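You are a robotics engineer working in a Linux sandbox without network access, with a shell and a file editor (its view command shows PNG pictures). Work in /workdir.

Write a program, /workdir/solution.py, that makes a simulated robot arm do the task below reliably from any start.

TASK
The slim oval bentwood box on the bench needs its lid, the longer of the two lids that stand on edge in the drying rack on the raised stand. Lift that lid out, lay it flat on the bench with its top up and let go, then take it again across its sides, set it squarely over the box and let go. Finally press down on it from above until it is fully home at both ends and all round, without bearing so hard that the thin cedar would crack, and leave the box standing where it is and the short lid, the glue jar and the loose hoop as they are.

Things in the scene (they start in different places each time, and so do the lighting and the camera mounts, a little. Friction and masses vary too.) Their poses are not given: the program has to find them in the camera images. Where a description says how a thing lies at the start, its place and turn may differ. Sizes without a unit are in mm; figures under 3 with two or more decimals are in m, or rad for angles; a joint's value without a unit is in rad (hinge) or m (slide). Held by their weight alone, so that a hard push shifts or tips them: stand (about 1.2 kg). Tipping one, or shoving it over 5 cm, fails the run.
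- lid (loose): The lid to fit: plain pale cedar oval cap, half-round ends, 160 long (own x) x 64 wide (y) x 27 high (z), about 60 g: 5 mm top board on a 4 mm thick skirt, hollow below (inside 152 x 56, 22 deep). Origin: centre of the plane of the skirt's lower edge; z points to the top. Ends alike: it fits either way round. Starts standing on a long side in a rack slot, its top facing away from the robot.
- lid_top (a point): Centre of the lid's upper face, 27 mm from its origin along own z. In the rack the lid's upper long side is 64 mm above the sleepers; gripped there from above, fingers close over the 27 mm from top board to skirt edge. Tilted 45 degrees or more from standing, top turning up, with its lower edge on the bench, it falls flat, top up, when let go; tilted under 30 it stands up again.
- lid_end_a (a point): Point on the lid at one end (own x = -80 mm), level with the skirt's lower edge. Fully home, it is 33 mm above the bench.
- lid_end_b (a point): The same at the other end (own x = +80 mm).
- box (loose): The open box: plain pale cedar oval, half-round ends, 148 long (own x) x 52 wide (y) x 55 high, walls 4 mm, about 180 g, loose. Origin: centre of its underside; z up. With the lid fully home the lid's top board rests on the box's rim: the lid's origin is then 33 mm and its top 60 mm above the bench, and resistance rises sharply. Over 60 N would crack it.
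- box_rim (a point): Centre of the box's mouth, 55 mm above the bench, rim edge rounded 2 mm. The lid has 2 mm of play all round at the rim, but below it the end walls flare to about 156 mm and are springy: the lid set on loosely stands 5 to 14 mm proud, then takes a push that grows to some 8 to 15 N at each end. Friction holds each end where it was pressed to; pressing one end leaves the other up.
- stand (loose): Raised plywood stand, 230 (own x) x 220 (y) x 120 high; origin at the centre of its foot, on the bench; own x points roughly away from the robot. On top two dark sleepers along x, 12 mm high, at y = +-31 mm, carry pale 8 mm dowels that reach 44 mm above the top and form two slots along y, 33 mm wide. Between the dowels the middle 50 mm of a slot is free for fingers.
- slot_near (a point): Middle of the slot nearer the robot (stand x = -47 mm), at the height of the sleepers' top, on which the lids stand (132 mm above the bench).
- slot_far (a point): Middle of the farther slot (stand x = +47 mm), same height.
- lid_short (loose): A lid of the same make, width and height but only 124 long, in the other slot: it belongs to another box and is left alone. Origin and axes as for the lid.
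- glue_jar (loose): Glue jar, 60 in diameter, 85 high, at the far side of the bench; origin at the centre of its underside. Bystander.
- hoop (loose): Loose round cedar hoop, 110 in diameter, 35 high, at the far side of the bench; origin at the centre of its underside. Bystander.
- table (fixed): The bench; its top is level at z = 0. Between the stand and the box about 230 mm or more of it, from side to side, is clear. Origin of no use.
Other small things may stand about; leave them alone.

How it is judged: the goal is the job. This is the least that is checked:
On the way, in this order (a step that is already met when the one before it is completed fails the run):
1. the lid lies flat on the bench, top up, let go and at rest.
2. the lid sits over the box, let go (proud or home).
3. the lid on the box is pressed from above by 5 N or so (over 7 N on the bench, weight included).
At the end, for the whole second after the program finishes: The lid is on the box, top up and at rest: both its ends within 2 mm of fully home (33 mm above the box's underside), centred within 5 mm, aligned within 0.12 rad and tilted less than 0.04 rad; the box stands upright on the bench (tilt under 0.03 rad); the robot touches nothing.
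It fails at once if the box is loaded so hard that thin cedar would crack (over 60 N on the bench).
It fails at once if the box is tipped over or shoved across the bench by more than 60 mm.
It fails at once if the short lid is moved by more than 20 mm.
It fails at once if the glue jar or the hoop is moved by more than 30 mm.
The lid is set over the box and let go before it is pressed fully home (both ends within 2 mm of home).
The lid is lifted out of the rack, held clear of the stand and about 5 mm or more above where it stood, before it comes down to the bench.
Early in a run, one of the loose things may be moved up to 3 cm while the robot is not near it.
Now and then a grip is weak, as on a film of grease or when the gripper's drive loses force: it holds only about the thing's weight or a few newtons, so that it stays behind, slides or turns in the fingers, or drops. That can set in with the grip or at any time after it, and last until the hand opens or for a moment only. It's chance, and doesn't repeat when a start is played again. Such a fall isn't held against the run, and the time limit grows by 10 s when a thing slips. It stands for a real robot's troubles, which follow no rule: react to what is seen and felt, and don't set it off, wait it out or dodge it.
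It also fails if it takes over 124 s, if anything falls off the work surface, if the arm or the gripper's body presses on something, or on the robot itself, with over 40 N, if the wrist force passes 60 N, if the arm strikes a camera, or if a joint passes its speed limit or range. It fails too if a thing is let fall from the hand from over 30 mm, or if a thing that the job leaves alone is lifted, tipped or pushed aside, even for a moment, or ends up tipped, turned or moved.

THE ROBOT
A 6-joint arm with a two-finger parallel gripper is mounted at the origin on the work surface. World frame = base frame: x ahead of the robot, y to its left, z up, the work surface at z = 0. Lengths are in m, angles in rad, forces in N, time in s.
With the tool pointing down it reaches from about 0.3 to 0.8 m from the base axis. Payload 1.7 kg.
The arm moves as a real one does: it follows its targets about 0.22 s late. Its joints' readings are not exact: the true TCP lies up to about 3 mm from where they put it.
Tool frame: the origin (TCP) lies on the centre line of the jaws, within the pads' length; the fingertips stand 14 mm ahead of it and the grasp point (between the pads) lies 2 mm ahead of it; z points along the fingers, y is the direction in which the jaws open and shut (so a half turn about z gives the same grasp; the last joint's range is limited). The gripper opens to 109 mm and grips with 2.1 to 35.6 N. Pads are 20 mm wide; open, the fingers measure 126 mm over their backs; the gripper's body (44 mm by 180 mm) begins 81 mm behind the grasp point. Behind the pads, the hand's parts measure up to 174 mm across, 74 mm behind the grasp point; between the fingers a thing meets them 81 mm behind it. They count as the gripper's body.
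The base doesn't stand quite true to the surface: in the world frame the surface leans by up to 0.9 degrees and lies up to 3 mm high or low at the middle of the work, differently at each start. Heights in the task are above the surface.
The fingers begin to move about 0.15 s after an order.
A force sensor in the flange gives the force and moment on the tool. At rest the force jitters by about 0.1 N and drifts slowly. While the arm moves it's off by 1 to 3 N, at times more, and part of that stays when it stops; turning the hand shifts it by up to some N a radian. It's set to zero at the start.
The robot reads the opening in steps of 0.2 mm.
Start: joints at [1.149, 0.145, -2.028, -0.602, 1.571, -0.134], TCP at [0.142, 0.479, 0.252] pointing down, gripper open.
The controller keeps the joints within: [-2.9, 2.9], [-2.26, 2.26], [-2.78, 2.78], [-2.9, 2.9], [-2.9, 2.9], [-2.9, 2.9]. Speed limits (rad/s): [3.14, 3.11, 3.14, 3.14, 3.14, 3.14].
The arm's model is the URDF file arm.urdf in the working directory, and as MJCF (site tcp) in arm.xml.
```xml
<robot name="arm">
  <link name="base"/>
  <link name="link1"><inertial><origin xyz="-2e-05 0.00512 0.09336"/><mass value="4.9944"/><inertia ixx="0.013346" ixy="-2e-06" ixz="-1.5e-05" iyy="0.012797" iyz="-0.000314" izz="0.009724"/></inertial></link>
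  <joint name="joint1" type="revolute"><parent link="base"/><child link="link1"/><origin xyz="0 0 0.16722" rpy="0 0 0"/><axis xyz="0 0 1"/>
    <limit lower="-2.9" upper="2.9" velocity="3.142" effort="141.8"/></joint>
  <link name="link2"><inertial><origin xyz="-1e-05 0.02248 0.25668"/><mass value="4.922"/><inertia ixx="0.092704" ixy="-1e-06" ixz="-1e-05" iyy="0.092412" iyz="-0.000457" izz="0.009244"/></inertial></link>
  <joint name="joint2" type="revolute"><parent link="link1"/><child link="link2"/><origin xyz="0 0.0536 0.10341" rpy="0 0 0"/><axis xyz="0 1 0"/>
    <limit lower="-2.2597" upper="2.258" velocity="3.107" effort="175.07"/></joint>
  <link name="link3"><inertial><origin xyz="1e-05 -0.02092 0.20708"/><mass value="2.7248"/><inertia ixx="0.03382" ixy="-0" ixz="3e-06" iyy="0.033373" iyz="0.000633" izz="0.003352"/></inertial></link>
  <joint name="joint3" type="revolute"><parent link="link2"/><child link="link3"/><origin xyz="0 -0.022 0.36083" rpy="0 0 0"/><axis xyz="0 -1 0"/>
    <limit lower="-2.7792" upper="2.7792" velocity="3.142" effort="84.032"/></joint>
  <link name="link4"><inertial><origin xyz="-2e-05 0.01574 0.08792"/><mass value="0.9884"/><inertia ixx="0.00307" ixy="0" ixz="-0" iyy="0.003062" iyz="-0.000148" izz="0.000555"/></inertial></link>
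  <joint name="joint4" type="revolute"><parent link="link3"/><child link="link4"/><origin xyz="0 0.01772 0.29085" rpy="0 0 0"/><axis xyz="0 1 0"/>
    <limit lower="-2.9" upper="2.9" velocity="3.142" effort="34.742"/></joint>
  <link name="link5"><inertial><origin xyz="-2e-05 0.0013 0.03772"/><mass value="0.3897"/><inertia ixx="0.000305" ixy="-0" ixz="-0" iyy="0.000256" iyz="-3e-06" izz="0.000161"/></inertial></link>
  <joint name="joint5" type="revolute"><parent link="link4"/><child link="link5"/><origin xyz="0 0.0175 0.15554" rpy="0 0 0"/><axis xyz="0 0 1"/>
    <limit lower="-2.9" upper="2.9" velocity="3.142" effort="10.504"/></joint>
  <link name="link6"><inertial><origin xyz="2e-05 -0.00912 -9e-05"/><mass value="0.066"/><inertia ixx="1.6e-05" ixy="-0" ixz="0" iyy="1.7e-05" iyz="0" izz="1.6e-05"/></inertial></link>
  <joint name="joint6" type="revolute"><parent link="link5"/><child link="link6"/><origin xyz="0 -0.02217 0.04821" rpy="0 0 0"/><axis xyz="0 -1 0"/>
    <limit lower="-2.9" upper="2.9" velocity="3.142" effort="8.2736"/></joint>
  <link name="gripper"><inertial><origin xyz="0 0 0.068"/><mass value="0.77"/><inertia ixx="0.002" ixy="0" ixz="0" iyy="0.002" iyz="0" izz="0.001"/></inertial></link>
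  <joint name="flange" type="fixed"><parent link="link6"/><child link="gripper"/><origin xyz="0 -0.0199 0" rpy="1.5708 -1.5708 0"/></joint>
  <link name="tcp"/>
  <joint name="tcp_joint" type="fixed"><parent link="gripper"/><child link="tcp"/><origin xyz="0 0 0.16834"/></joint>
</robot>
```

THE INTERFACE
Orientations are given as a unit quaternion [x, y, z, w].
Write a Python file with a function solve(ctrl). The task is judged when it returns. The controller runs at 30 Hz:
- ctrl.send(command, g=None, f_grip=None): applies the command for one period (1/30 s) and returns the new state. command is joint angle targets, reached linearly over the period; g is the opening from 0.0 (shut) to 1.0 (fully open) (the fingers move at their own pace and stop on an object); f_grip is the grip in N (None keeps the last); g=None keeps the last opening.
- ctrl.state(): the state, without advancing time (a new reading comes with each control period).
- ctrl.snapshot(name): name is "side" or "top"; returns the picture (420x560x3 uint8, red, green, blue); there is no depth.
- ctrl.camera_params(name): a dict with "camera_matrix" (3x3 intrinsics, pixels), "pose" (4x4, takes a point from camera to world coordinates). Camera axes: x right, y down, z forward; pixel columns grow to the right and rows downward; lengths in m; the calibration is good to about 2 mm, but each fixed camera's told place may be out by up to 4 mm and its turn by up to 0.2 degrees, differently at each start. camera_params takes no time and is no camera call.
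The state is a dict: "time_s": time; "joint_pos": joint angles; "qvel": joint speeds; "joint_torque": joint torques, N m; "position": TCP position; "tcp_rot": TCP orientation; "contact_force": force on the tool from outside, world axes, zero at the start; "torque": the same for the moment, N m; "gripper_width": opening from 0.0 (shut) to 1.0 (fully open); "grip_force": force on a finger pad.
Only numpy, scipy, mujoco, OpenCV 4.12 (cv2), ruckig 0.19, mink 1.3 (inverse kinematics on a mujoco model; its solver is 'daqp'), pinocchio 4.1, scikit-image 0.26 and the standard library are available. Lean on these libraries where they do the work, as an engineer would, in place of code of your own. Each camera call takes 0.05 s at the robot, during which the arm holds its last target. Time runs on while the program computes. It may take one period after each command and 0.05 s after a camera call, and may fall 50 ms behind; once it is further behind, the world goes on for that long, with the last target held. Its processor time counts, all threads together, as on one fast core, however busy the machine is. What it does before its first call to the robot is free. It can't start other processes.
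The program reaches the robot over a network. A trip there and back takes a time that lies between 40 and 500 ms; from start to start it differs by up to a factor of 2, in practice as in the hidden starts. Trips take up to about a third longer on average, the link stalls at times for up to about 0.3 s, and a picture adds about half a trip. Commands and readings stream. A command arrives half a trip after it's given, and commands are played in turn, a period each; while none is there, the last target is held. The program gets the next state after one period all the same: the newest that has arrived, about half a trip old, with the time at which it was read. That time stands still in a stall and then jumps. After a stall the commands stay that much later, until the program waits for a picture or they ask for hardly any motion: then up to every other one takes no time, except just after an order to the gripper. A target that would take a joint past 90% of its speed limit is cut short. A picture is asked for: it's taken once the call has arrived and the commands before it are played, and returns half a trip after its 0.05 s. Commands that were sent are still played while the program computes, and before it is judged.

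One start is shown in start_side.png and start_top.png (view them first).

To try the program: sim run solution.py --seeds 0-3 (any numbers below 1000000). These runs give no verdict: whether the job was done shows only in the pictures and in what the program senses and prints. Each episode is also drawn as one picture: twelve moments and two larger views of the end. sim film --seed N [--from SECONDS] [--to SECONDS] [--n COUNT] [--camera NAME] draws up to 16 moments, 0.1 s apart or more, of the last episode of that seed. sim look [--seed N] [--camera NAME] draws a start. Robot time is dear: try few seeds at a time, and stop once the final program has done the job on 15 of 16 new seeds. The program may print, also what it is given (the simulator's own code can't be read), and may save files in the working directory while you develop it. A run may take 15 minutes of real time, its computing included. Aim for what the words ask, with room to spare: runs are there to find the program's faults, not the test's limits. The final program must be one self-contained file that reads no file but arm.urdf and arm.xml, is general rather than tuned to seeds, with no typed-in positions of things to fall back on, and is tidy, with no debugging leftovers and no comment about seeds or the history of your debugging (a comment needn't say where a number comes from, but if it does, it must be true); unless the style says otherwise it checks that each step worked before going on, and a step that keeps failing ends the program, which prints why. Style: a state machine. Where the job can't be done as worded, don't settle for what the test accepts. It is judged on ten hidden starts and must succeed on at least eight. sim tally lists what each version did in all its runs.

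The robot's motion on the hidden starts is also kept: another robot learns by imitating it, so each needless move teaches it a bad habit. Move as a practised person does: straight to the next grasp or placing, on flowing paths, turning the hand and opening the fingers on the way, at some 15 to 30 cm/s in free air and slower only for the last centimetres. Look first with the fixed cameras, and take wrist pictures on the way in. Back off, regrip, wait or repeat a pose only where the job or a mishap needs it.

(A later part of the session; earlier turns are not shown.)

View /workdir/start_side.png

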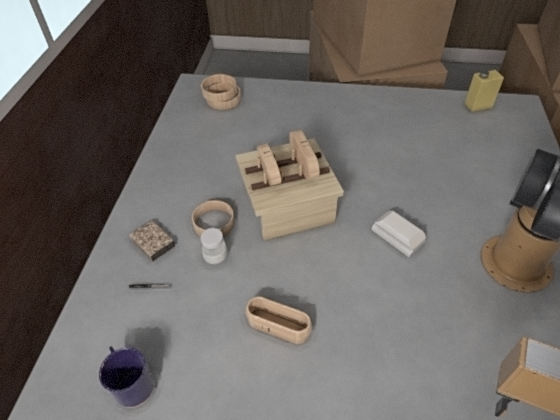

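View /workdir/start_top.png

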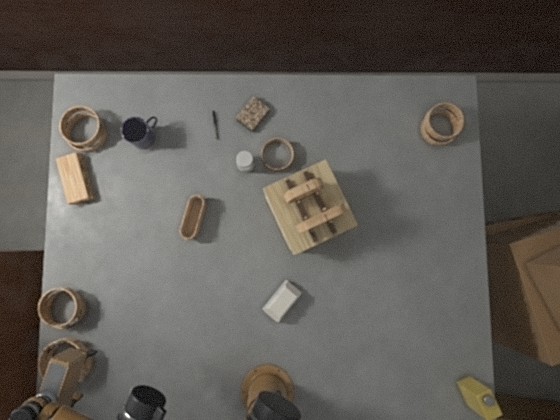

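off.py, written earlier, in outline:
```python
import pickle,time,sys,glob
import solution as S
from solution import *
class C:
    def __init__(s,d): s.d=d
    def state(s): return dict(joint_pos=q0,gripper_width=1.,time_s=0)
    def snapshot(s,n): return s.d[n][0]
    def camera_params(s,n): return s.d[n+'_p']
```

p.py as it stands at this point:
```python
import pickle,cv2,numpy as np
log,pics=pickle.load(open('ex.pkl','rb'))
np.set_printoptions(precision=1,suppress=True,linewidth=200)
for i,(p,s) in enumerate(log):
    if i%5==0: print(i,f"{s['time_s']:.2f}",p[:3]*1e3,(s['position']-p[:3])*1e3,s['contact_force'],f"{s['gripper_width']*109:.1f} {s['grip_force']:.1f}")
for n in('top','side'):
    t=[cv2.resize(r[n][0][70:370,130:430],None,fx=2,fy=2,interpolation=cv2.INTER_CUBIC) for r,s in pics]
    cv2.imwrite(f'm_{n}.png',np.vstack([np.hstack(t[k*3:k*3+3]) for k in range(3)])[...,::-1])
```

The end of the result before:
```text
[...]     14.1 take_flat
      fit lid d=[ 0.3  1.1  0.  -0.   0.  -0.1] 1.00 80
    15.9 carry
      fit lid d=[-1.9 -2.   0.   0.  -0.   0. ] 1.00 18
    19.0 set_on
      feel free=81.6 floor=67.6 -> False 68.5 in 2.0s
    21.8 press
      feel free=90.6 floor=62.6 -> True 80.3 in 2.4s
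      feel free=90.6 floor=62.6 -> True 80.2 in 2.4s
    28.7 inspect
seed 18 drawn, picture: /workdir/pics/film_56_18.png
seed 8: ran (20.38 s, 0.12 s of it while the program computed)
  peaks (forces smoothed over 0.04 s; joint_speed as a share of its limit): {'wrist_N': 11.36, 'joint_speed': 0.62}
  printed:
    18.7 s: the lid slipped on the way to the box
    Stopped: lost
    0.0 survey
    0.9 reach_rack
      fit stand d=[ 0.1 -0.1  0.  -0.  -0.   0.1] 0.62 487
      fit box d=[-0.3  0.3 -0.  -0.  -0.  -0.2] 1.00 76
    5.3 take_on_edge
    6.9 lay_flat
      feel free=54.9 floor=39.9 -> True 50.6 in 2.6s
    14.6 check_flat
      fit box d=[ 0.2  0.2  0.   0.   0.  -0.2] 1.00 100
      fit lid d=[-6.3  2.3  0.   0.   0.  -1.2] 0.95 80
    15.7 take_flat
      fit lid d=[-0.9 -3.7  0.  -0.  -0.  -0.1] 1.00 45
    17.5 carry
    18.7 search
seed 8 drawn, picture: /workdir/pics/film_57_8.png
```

```bash
cd /workdir; cat > show.py <<'E'
import sys,pickle
from off import *
np.set_printoptions(precision=1)
def tiles(f):
    R=pickle.load(open(f'runs/r{f}.pkl','rb'));a=Arm(C(None));out=[]
    for k,(tag,n,im,p,s) in enumerate(R['pics']):
        if n!='side' or tag=='survey':continue
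        v=View(im,p).without(*a.solids(s))
        c=v.project(s['position']-[0,0,.03 if tag!='inspect' else .15])
        t=cv2.resize(cv2.getRectSubPix(im,(120,120),tuple(map(float,c))),None,fx=3.5,fy=3.5,interpolation=cv2.INTER_CUBIC)
        m=cv2.resize(cv2.getRectSubPix(v.hidden,(120,120),tuple(map(float,c))),None,fx=3.5,fy=3.5)
        cv2.drawContours(t,cv2.findContours((m>.5).astype('u1'),cv2.RETR_LIST,1)[0],-1,(0,0,255))
        for tg,i,g,r in R['fits']:
            if i==k+1:
                for u in v.project(v.outline(apply(moved(g[-1],r[0]),LID),2)[0]): cv2.circle(t,tuple(((u-c+60)*3.5).astype(int)),1,(0,255,0),-1)
        cv2.putText(t,f'{f} {tag}',(5,20),0,.7,(255,255,0),2);out.append(t)
    return out
T=[tiles(f) for f in sys.argv[1:]];n=max(map(len,T))
cv2.imwrite('z.png',np.vstack([np.hstack(t+[t[0]*0]*(n-len(t))) for t in T])[...,::-1])
E
cat > lg.py <<'E'
import sys,pickle
from off import *
np.set_printoptions(precision=1)
R=pickle.load(open(f'runs/r{sys.argv[1]}.pkl','rb'));a=Arm(C(None))
for tag,q,k,s in R['log'][::int(sys.argv[4])]:
    if float(sys.argv[2])<s['time_s']<float(sys.argv[3]):
        print(f"{s['time_s']:.2f}",tag[:6],a.forward(q)[:3,3]*1e3,s['position']*1e3,s['contact_force'],(s['torque']*100).round(),f"{s['gripper_width']*109:.1f} {s['grip_force']:.1f}")
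E
python show.py 0 16 18 8; python lg.py 8 16.8 20 2; python lg.py 16 10 15.2 4;python lg.py 16 21 33 5
```

View /workdir/z.png

View /workdir/pics/film_57_8.png

```text
16.82 take_f [461.3 -87.5  23. ] [459.  -84.9  29.4] [-2.3  5.2  0.2] [ 0.  1. -7.] 93.9 0.0
16.89 take_f [461.3 -87.5  23. ] [458.2 -84.9  25.2] [-2.2  6.5 -0.2] [ 1.  0. -9.] 93.9 0.0
16.95 take_f [461.3 -87.5  23. ] [458.4 -85.3  23.7] [-2.2  5.9 -0.1] [-0.  1. -8.] 93.9 0.0
17.52 take_f [461.3 -87.5  23. ] [461.6 -87.6  23.5] [-2.2  5.9 -0.2] [-5. -3. -8.] 64.2 2.5
17.55 carry [461.3 -87.5  23. ] [461.6 -87.6  23.4] [-2.6  6.1  0.1] [-4. -2. -8.] 64.2 1.6
17.60 carry [461.3 -87.5  24. ] [461.5 -87.6  23.2] [-2.8  5.9 -0.1] [-5. -2. -8.] 64.2 1.3
17.73 carry [461.3 -87.5  27.4] [461.4 -87.6  23.1] [-2.5  6.  -0.3] [-5. -2. -9.] 64.2 1.3
17.79 carry [461.3 -87.5  34.1] [461.4 -87.6  23.1] [-2.7  6.2 -0.1] [-5. -2. -8.] 64.2 1.3
17.86 carry [461.3 -87.5  43.9] [461.4 -87.6  23.1] [-2.6  5.9 -0.3] [-5. -2. -8.] 64.2 1.3
17.87 carry [461.3 -87.5  55.9] [461.4 -87.6  23.1] [-2.9  6.2 -0.3] [-5. -2. -8.] 64.2 1.3
17.93 carry [461.3 -87.5  68.5] [461.4 -87.6  23.1] [-2.7  5.9 -0.2] [-5. -2. -8.] 64.2 1.3
18.07 carry [461.3 -87.7  80.5] [461.4 -87.6  23.1] [-2.6  6.  -0.4] [-5. -2. -8.] 64.2 1.3
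18.12 carry [461.2 -88.7  90.3] [461.4 -87.6  23.1] [-2.9  6.  -0.7] [-3.  2. -9.] 64.2 1.3
18.18 carry [461.  -91.3  97. ] [461.4 -87.6  23.7] [-2.6  6.  -0.5] [-4. -2. -9.] 64.2 1.3
18.20 carry [460.5 -95.9 100.4] [461.3 -87.6  24. ] [-2.5  5.7 -0.6] [-4. -2. -9.] 64.2 1.3
18.27 carry [ 459.7 -102.7  101.4] [461.3 -87.6  26.8] [-1.9  5.8 -1.6] [ 1. -1. -8.] 64.2 1.3
18.40 carry [ 458.5 -111.4  101.4] [463.  -88.1  41.9] [-1.4  5.8 -0.6] [ 1. -0. -8.] 64.0 1.2
18.48 carry [ 457.  -121.3  101.4] [463.6 -88.4  55.2] [-3.   4.6 -0.3] [-1.  0. -9.] 39.4 0.0
18.52 carry [ 455.5 -129.7  101.4] [463.9 -88.5  62.4] [-3.6  5.3  0.1] [-0. -1. -8.] 26.5 0.0
18.59 carry [ 454.4 -135.5  101.4] [463.8 -88.7  73.6] [-2.   6.5  0.2] [ 0. -2. -8.] 8.0 0.0
18.66 carry [ 453.8 -138.7  101.4] [463.  -89.6  83.3] [-1.   5.6 -0.8] [ 1. -2. -7.] 1.9 0.0
18.73 carry [ 453.6 -139.4  101.4] [462.  -91.6  90.7] [-2.5  5.4  0.2] [ 3.  2. -9.] 0.4 0.0
10.06 lay_fl [508.5  14.4 208.9] [556.9 -78.5 276.6] [ 0.5 -2.  -1.8] [-2.  3. -2.] 26.5 24.9
10.16 lay_fl [497.4  29.7 179.8] [550.8 -64.2 276.5] [ 0.2  0.2 -0.6] [-4.  3. -3.] 26.5 24.9
10.31 lay_fl [488.6  41.  150.8] [541.6 -43.8 273.2] [-1.2 -1.1 -0.3] [ 1.  5. -3.] 26.5 24.9
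10.42 lay_fl [484.4  46.1 121.7] [534.6 -29.7 264.3] [-3.1  0.1 -0.9] [ 0. 10. -5.] 26.5 24.9
10.55 lay_fl [483.8  46.9  93.3] [525.2 -12.5 246.6] [-3.8 -1.1  0.2] [ 10.  17. -10.] 26.5 24.9
10.72 lay_fl [483.8  46.9  71.7] [511.4   8.7 212.3] [-2.4  2.1  0.8] [ 19.  17. -10.] 26.5 24.9
10.85 lay_fl [483.8  46.9  61.5] [500.3  24.1 183.1] [-3.6  1.5  1.6] [ 29.  18. -15.] 26.5 24.9
10.97 lay_fl [483.8  46.9  59.9] [492.3  34.7 156.6] [-4.8  0.5  2. ] [ 36.  16. -19.] 26.5 24.9
11.10 lay_fl [483.8  46.9  57.9] [486.4  40.4 129.5] [-4.1  0.2 -0.1] [ 44.  13. -18.] 26.5 24.9
11.18 lay_fl [483.8  46.9  56.3] [485.1  42.3 112.1] [-5.2  2.4  0.4] [ 47.  12. -20.] 26.5 24.9
11.38 lay_fl [483.8  46.9  54.7] [483.6  44.   78.5] [-5.2  3.  -0.7] [ 53.  12. -23.] 26.5 24.9
11.51 lay_fl [483.8  46.9  53.1] [483.2  44.5  66.3] [-3.9  1.8  0.1] [ 52.  11. -24.] 26.5 24.9
11.64 lay_fl [483.8  46.9  51.7] [484.   45.4  62.2] [-4.2  1.1  0.4] [ 53.   9. -21.] 26.5 24.9
11.76 lay_fl [483.8  46.9  51.4] [484.   46.   59.7] [-3.5  0.9  1.5] [ 51.   9. -20.] 26.5 24.9
11.88 lay_fl [483.8  46.9  51.3] [483.2  46.2  56.9] [-3.3  1.8  1.3] [ 53.   8. -20.] 26.5 24.9
12.03 lay_fl [483.8  46.9  51.1] [483.   46.4  54.5] [-4.3  2.   1.3] [ 50.  10. -23.] 26.5 24.9
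12.18 lay_fl [483.8  46.9  50.2] [483.4  46.7  52.9] [-4.4  2.1  1.5] [ 50.  11. -23.] 26.5 24.9
12.30 lay_fl [483.8  46.9  48.8] [483.5  46.8  51.8] [-4.4  1.7  1.4] [ 50.  10. -24.] 26.5 24.9
12.43 lay_fl [483.8  46.9  48.1] [483.6  46.8  51.4] [-4.7  1.5  1.8] [ 50.  12. -25.] 26.5 24.9
12.58 lay_fl [483.8  46.9  47.9] [483.8  46.9  51.2] [-4.5  1.7  1.5] [ 51.  10. -24.] 26.5 24.9
12.72 lay_fl [483.8  46.9  47.6] [483.9  46.9  50.2] [-4.3  1.   1.9] [ 39.   9. -26.] 26.5 24.9
12.81 lay_fl [483.8  46.9  46.4] [484.1  46.8  49.7] [-4.8  1.2  4.3] [ -7.  12. -34.] 26.5 25.0
12.92 lay_fl [483.8  46.9  46.3] [484.6  46.8  49.6] [-6.   2.1  8.3] [-73.  24. -55.] 26.7 25.0
13.12 lay_fl [483.8  46.9  50.5] [484.9  46.8  49.5] [-6.6  1.8 10.2] [-106.   29.  -62.] 26.7 25.0
13.23 lay_fl [483.8  46.9  50.6] [485.2  46.8  49.4] [-6.4  2.1 12.4] [-138.   36.  -69.] 26.7 25.0
13.35 lay_fl [483.7  49.5  52.6] [485.6  46.7  49.3] [-7.5  2.1 15.4] [-189.   45.  -81.] 26.7 25.0
13.46 lay_fl [483.5  60.   60.7] [485.8  46.7  49.3] [-7.   2.2 16.5] [-210.   47.  -83.] 26.7 25.0
13.57 lay_fl [483.1  68.9  67.7] [485.2  47.3  48.2] [-4.1  0.7  1.3] [ 44.  14. -23.] 36.4 0.1
13.78 lay_fl [483.1  69.1  69.1] [484.5  47.1  49. ] [-4.   1.   1.5] [ 44.   9. -21.] 57.3 0.1
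13.86 lay_fl [483.2  66.5  70.3] [483.9  47.6  49.9] [-3.8  0.9  1.3] [ 44.   6. -21.] 58.0 0.1
14.00 lay_fl [483.4  62.6  72.1] [481.8  52.8  53.8] [-4.6  0.5  0.5] [ 43.  10. -21.] 58.0 0.1
14.18 lay_fl [483.6  58.6  74.1] [482.9  64.7  64.1] [-3.8  2.1  0.9] [ 45.   9. -22.] 58.0 0.1
14.31 lay_fl [483.8  54.6  76. ] [483.2  68.9  67.3] [-4.4  1.4  0.7] [ 44.  11. -23.] 58.0 0.0
14.38 lay_fl [483.9  50.6  77.9] [483.7  70.2  68.4] [-3.8  1.9  1.1] [ 44.   7. -20.] 58.0 0.0
14.50 lay_fl [483.9  46.5  79.9] [483.2  68.6  69.2] [-4.5  2.9  0.6] [ 42.  11. -24.] 58.0 0.0
14.68 lay_fl [484.   42.9  81.6] [483.1  63.6  71. ] [-3.8  1.8  0.9] [ 36.  12. -21.] 58.0 0.0
14.86 lay_fl [484.   40.7  82.6] [483.3  58.   73.5] [-3.7  1.7  1.1] [ 27.  14. -17.] 80.1 0.0
14.98 lay_fl [484.  40.  83.] [483.4  54.3  75.3] [-4.2  1.8  0.7] [ 28.  14. -19.] 92.6 0.0
15.12 check_ [484.  40.  83.] [483.6  50.   77.4] [-4.5  1.7  0.9] [ 21.  17. -18.] 93.9 0.0
21.48 set_on [569.6 192.8  99.4] [570.  192.5  99.6] [ 0.8 -0.4 -0.6] [-2. -5.  1.] 64.0 25.0
21.67 set_on [569.4 192.9  90.1] [570.  192.6  99.5] [ 0.9 -0.3 -0.4] [-2. -5.  0.] 64.0 25.0
21.82 set_on [569.4 192.9  83.5] [570.  192.6  99.5] [ 0.9 -0.3 -0.1] [-2. -5.  1.] 64.0 25.0
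22.02 set_on [569.4 192.9  80.5] [569.8 192.8  99.1] [ 0.5 -0.4 -0.5] [-2. -3. -0.] 64.0 25.0
22.08 set_on [569.4 192.9  77.2] [569.2 192.8  97.1] [ 0.4 -0.4 -0.3] [-4. -1.  0.] 64.0 25.0
22.32 set_on [569.4 192.9  76.3] [570.  193.1  86.1] [ 1.5  0.3 -0.5] [-0. -5.  3.] 64.0 25.0
22.48 set_on [569.4 192.9  76.2] [569.7 193.   82.6] [ 0.4 -0.8 -1. ] [-2. -2.  1.] 64.0 25.0
22.61 set_on [569.4 192.9  76. ] [569.7 193.   80.3] [ 0.5  0.1 -1.1] [-2. -3. -0.] 64.0 25.0
22.83 set_on [569.4 192.9  73.9] [569.5 193.   77. ] [ 1.2  0.2 -0.2] [-16.  -6.   3.] 64.0 25.0
22.97 set_on [569.4 192.9  72.7] [569.6 193.   76.8] [ 0.9 -0.1 -0.2] [-15.  -7.   3.] 64.0 25.0
23.11 set_on [569.4 192.9  72.5] [569.6 193.   76.5] [ 0.8 -0.2 -0.5] [-11.  -9.   3.] 64.0 25.0
23.32 set_on [569.4 192.9  71.5] [569.4 192.9  75. ] [ 1.  -0.4  1. ] [-19.  -0.   0.] 64.0 25.0
23.52 set_on [569.4 192.9  69.4] [569.3 192.9  72.9] [ 1.7 -0.9  0.2] [-13. -12.   3.] 64.0 25.0
23.68 set_on [569.4 192.9  68.5] [569.4 192.9  72.6] [ 2.1 -0.8 -0. ] [-13. -12.   3.] 64.0 25.0
23.84 set_on [569.4 192.9  68.2] [569.5 192.9  72.2] [ 2.1 -0.8  0.3] [-15. -13.   4.] 64.0 25.0
24.00 set_on [569.4 192.9  67.2] [569.4 192.9  70.6] [ 1.7 -0.7  0.1] [-11. -10.   3.] 64.0 25.0
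24.16 set_on [569.4 192.9  65.3] [569.2 192.8  68.9] [ 1.2 -0.9  0.6] [-14. -11.   2.] 64.0 25.0
24.33 set_on [569.4 192.9  64.3] [569.3 192.9  68.3] [ 1.5 -1.   0.4] [-15.  -9.   2.] 64.0 25.0
24.52 set_on [569.4 192.9  63.7] [569.4 192.9  67.5] [ 0.7 -0.7 -0.2] [-14.  -4.   0.] 64.0 25.0
24.67 set_on [569.4 192.9  67.4] [569.4 192.9  66. ] [ 0.9 -0.3  0.5] [-12.  -8.   0.] 64.0 25.0
24.81 press [569.4 192.9  67.5] [569.4 192.9  64.8] [ 1.2 -0.   0.4] [ -8. -11.   1.] 64.0 25.0
25.01 press [569.4 192.9  77. ] [569.4 192.9  64.2] [0.9 0.2 0.2] [ 1. -4.  2.] 64.6 0.0
25.18 press [569.4 192.6  97.5] [569.4 193.1  64.2] [ 1.1 -0.1  0.5] [-2. -6.  2.] 77.3 0.0
25.33 press [570.5 180.7 103.5] [569.4 193.1  65.7] [ 0.6 -0.  -0. ] [-1. -3.  1.] 78.0 0.0
25.51 press [571.9 155.7 103.5] [568.7 193.   70. ] [ 1.5 -0.  -1.2] [ 2. -5.  3.] 78.0 0.0
25.64 press [572.3 140.2 103.5] [567.9 192.8  81.2] [ 0.2 -0.6  0.4] [-1. -5.  1.] 78.0 0.0
25.81 press [572.3 139.  102.5] [568.5 191.5  97.8] [-0.5  0.8 -0.1] [5. 1. 1.] 73.7 0.0
26.01 press [572.3 139.   96.4] [572.8 171.  104.2] [ 1.4 -0.2  0.1] [ 1. -6.  3.] 44.2 0.0
26.17 press [572.3 139.   92.9] [571.1 150.4 101.8] [ 1.6  0.  -0.4] [-2. -5.  4.] 19.4 0.0
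26.27 press [572.3 139.   90.4] [571.6 143.5 102.4] [ 0.9 -0.1 -0. ] [-0. -4.  3.] 4.5 0.0
26.51 press [572.3 139.   87.9] [573.2 140.  102.9] [0.4 0.6 0. ] [ 2. -0.  1.] 0.4 0.0
26.64 press [572.3 139.   85.4] [572.7 139.6  98. ] [1.1 0.6 0. ] [-1. -4.  2.] 0.4 0.0
26.82 press [572.3 139.   83. ] [572.2 139.2  92.9] [2.2 0.3 1. ] [ -2. -11.   4.] 0.4 0.0
27.00 press [572.3 139.   82.6] [572.3 139.1  90. ] [1.3 0.1 0.7] [-1. -8.  3.] 0.4 0.0
27.14 press [572.3 139.   81.8] [572.3 139.   87.7] [ 0.9 -0.1  1. ] [-2. -6.  1.] 0.4 0.0
27.34 press [572.3 139.   79.3] [572.5 138.9  84.9] [ 0.2 -0.9  2.1] [-20.  -3.   2.] 0.4 0.7
27.50 press [572.3 139.   77.1] [572.6 138.9  83.5] [ 1.3 -1.   2.2] [-22.  -5.   2.] 0.4 1.0
27.68 press [572.3 139.   76.1] [572.7 138.9  82.4] [ 0.9 -1.3  2.9] [-23.  -3.   2.] 0.4 1.3
27.82 press [572.3 139.   74.6] [572.7 138.9  80.6] [ 1.4 -1.1  4. ] [-27.  -5.   3.] 0.4 1.9
28.00 press [572.3 139.   72.5] [573.1 139.   79. ] [-1.6 -2.2 10.9] [-30.  48.   4.] 0.4 5.3
28.18 press [572.3 139.   72. ] [573.8 139.2  78.8] [-2.8 -1.9 15.4] [-19.  79.   8.] 0.4 7.6
28.35 press [572.3 139.   71.8] [574.5 139.3  78.6] [-3.9 -1.5 20.4] [-15. 101.  11.] 0.4 9.9
28.51 press [572.3 139.   71.7] [575.5 139.5  78.4] [-5.3 -1.2 27.6] [ -8. 125.  14.] 0.4 13.5
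28.68 press [572.3 139.   81.1] [576.1 139.6  78.3] [-5.9 -1.1 30.9] [ -6. 137.  16.] 0.4 15.4
28.82 press [572.3 139.9  95.9] [576.3 139.6  78.2] [-5.4 -0.8 31.3] [ -6. 134.  17.] 0.4 15.7
28.99 press [572.6 153.1  97.5] [576.4 139.6  78.3] [-6.  -1.1 31.8] [ -7. 141.  18.] 0.4 15.9
29.17 press [572.3 185.   97.5] [573.4 139.3  78.8] [1.3 1.  0.8] [  5. -12.   2.] 0.4 0.3
29.35 press [569.7 221.1  97.5] [570.6 139.   88.7] [ 0.8 -0.6 -0.5] [-2. -2.  2.] 0.4 0.0
29.52 press [567.1 243.   97.5] [571.9 149.5  95. ] [ 1.  -0.8 -1.4] [-4. -1.  0.] 0.4 0.0
29.66 press [566.5 246.9  97.5] [573.3 172.7  99.7] [-0.2  1.3 -0.4] [-0. -3.  1.] 0.4 0.0
29.84 press [566.5 246.9  94.1] [571.  207.2  98.6] [0.5 1.1 0.5] [ 1. -4.  1.] 0.4 0.0
29.95 press [566.5 246.9  91.4] [569.1 224.9  97.7] [2.2 0.4 1. ] [ 0. -3.  1.] 0.4 0.0
30.18 press [566.5 246.9  88.9] [566.8 243.7  97.4] [-0.2 -0.4 -0.5] [ 1.  1. -0.] 0.4 0.0
30.34 press [566.5 246.9  86.4] [566.1 245.5  95. ] [ 0.4 -0.3 -0.3] [-3. -4. -0.] 0.4 0.0
30.51 press [566.5 246.9  83.9] [565.5 245.9  91.4] [ 0.5 -0.1  0.5] [-1. -3.  1.] 0.4 0.0
30.68 press [566.5 246.9  82.3] [566.4 246.5  89.8] [ 1.2 -1.   0.4] [-3. -6.  1.] 0.4 0.0
30.82 press [566.5 246.9  81.6] [566.8 246.8  88.2] [ 0.9 -0.6  0.4] [-2. -6.  1.] 0.4 0.0
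31.02 press [566.5 246.9  79.3] [567.3 247.1  85.6] [ 1.7 -0.6  0.5] [-4. -8.  2.] 0.4 0.0
31.17 press [566.5 246.9  77.3] [567.4 247.1  83.9] [ 1.  -0.1  0.5] [-2. -4.  1.] 0.4 0.0
31.34 press [566.5 246.9  76.1] [567.6 247.2  83.1] [0.7 0.  0.6] [-2. -5.  1.] 0.4 0.0
31.42 press [566.5 246.9  75.6] [567.3 247.1  82.3] [ 0.9 -0.2  1. ] [-1. -5.  2.] 0.4 0.0
31.68 press [566.5 246.9  73.7] [567.4 247.5  79.5] [1.  1.9 6. ] [39. -0.  2.] 0.4 2.6
31.83 press [566.5 246.9  71.5] [567.4 247.5  78.2] [0.7 2.5 7. ] [38.  7.  2.] 0.4 3.2
32.02 press [566.5 246.9  70.4] [567.7 247.6  77.5] [-1.5  0.3 11.3] [ 6. 57. -1.] 0.4 5.3
32.18 press [566.5 246.9  70.2] [568.6 247.7  77.5] [-3.3 -1.6 18. ] [-28.  91.  -6.] 0.4 8.7
32.34 press [566.5 246.9  70.1] [569.4 248.   77.4] [-4.4 -1.6 23.2] [-41. 106.  -8.] 0.4 11.5
32.48 inspec [566.5 246.9  70.9] [570.1 248.1  77.4] [-4.6 -2.4 27.6] [-51. 108. -10.] 0.4 13.7
32.68 inspec [566.5 246.9  84.4] [570.7 248.3  77.3] [-6.5 -3.2 32.6] [-67. 158. -11.] 0.4 16.3
32.83 inspec [566.5 246.9 117.9] [570.8 248.3  77.4] [-6.3 -3.2 32.7] [-65. 145. -12.] 0.4 16.2
32.96 inspec [566.5 246.9 157.5] [570.8 248.3  77.4] [-6.9 -3.6 33.1] [-70. 159. -11.] 0.4 16.5
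```

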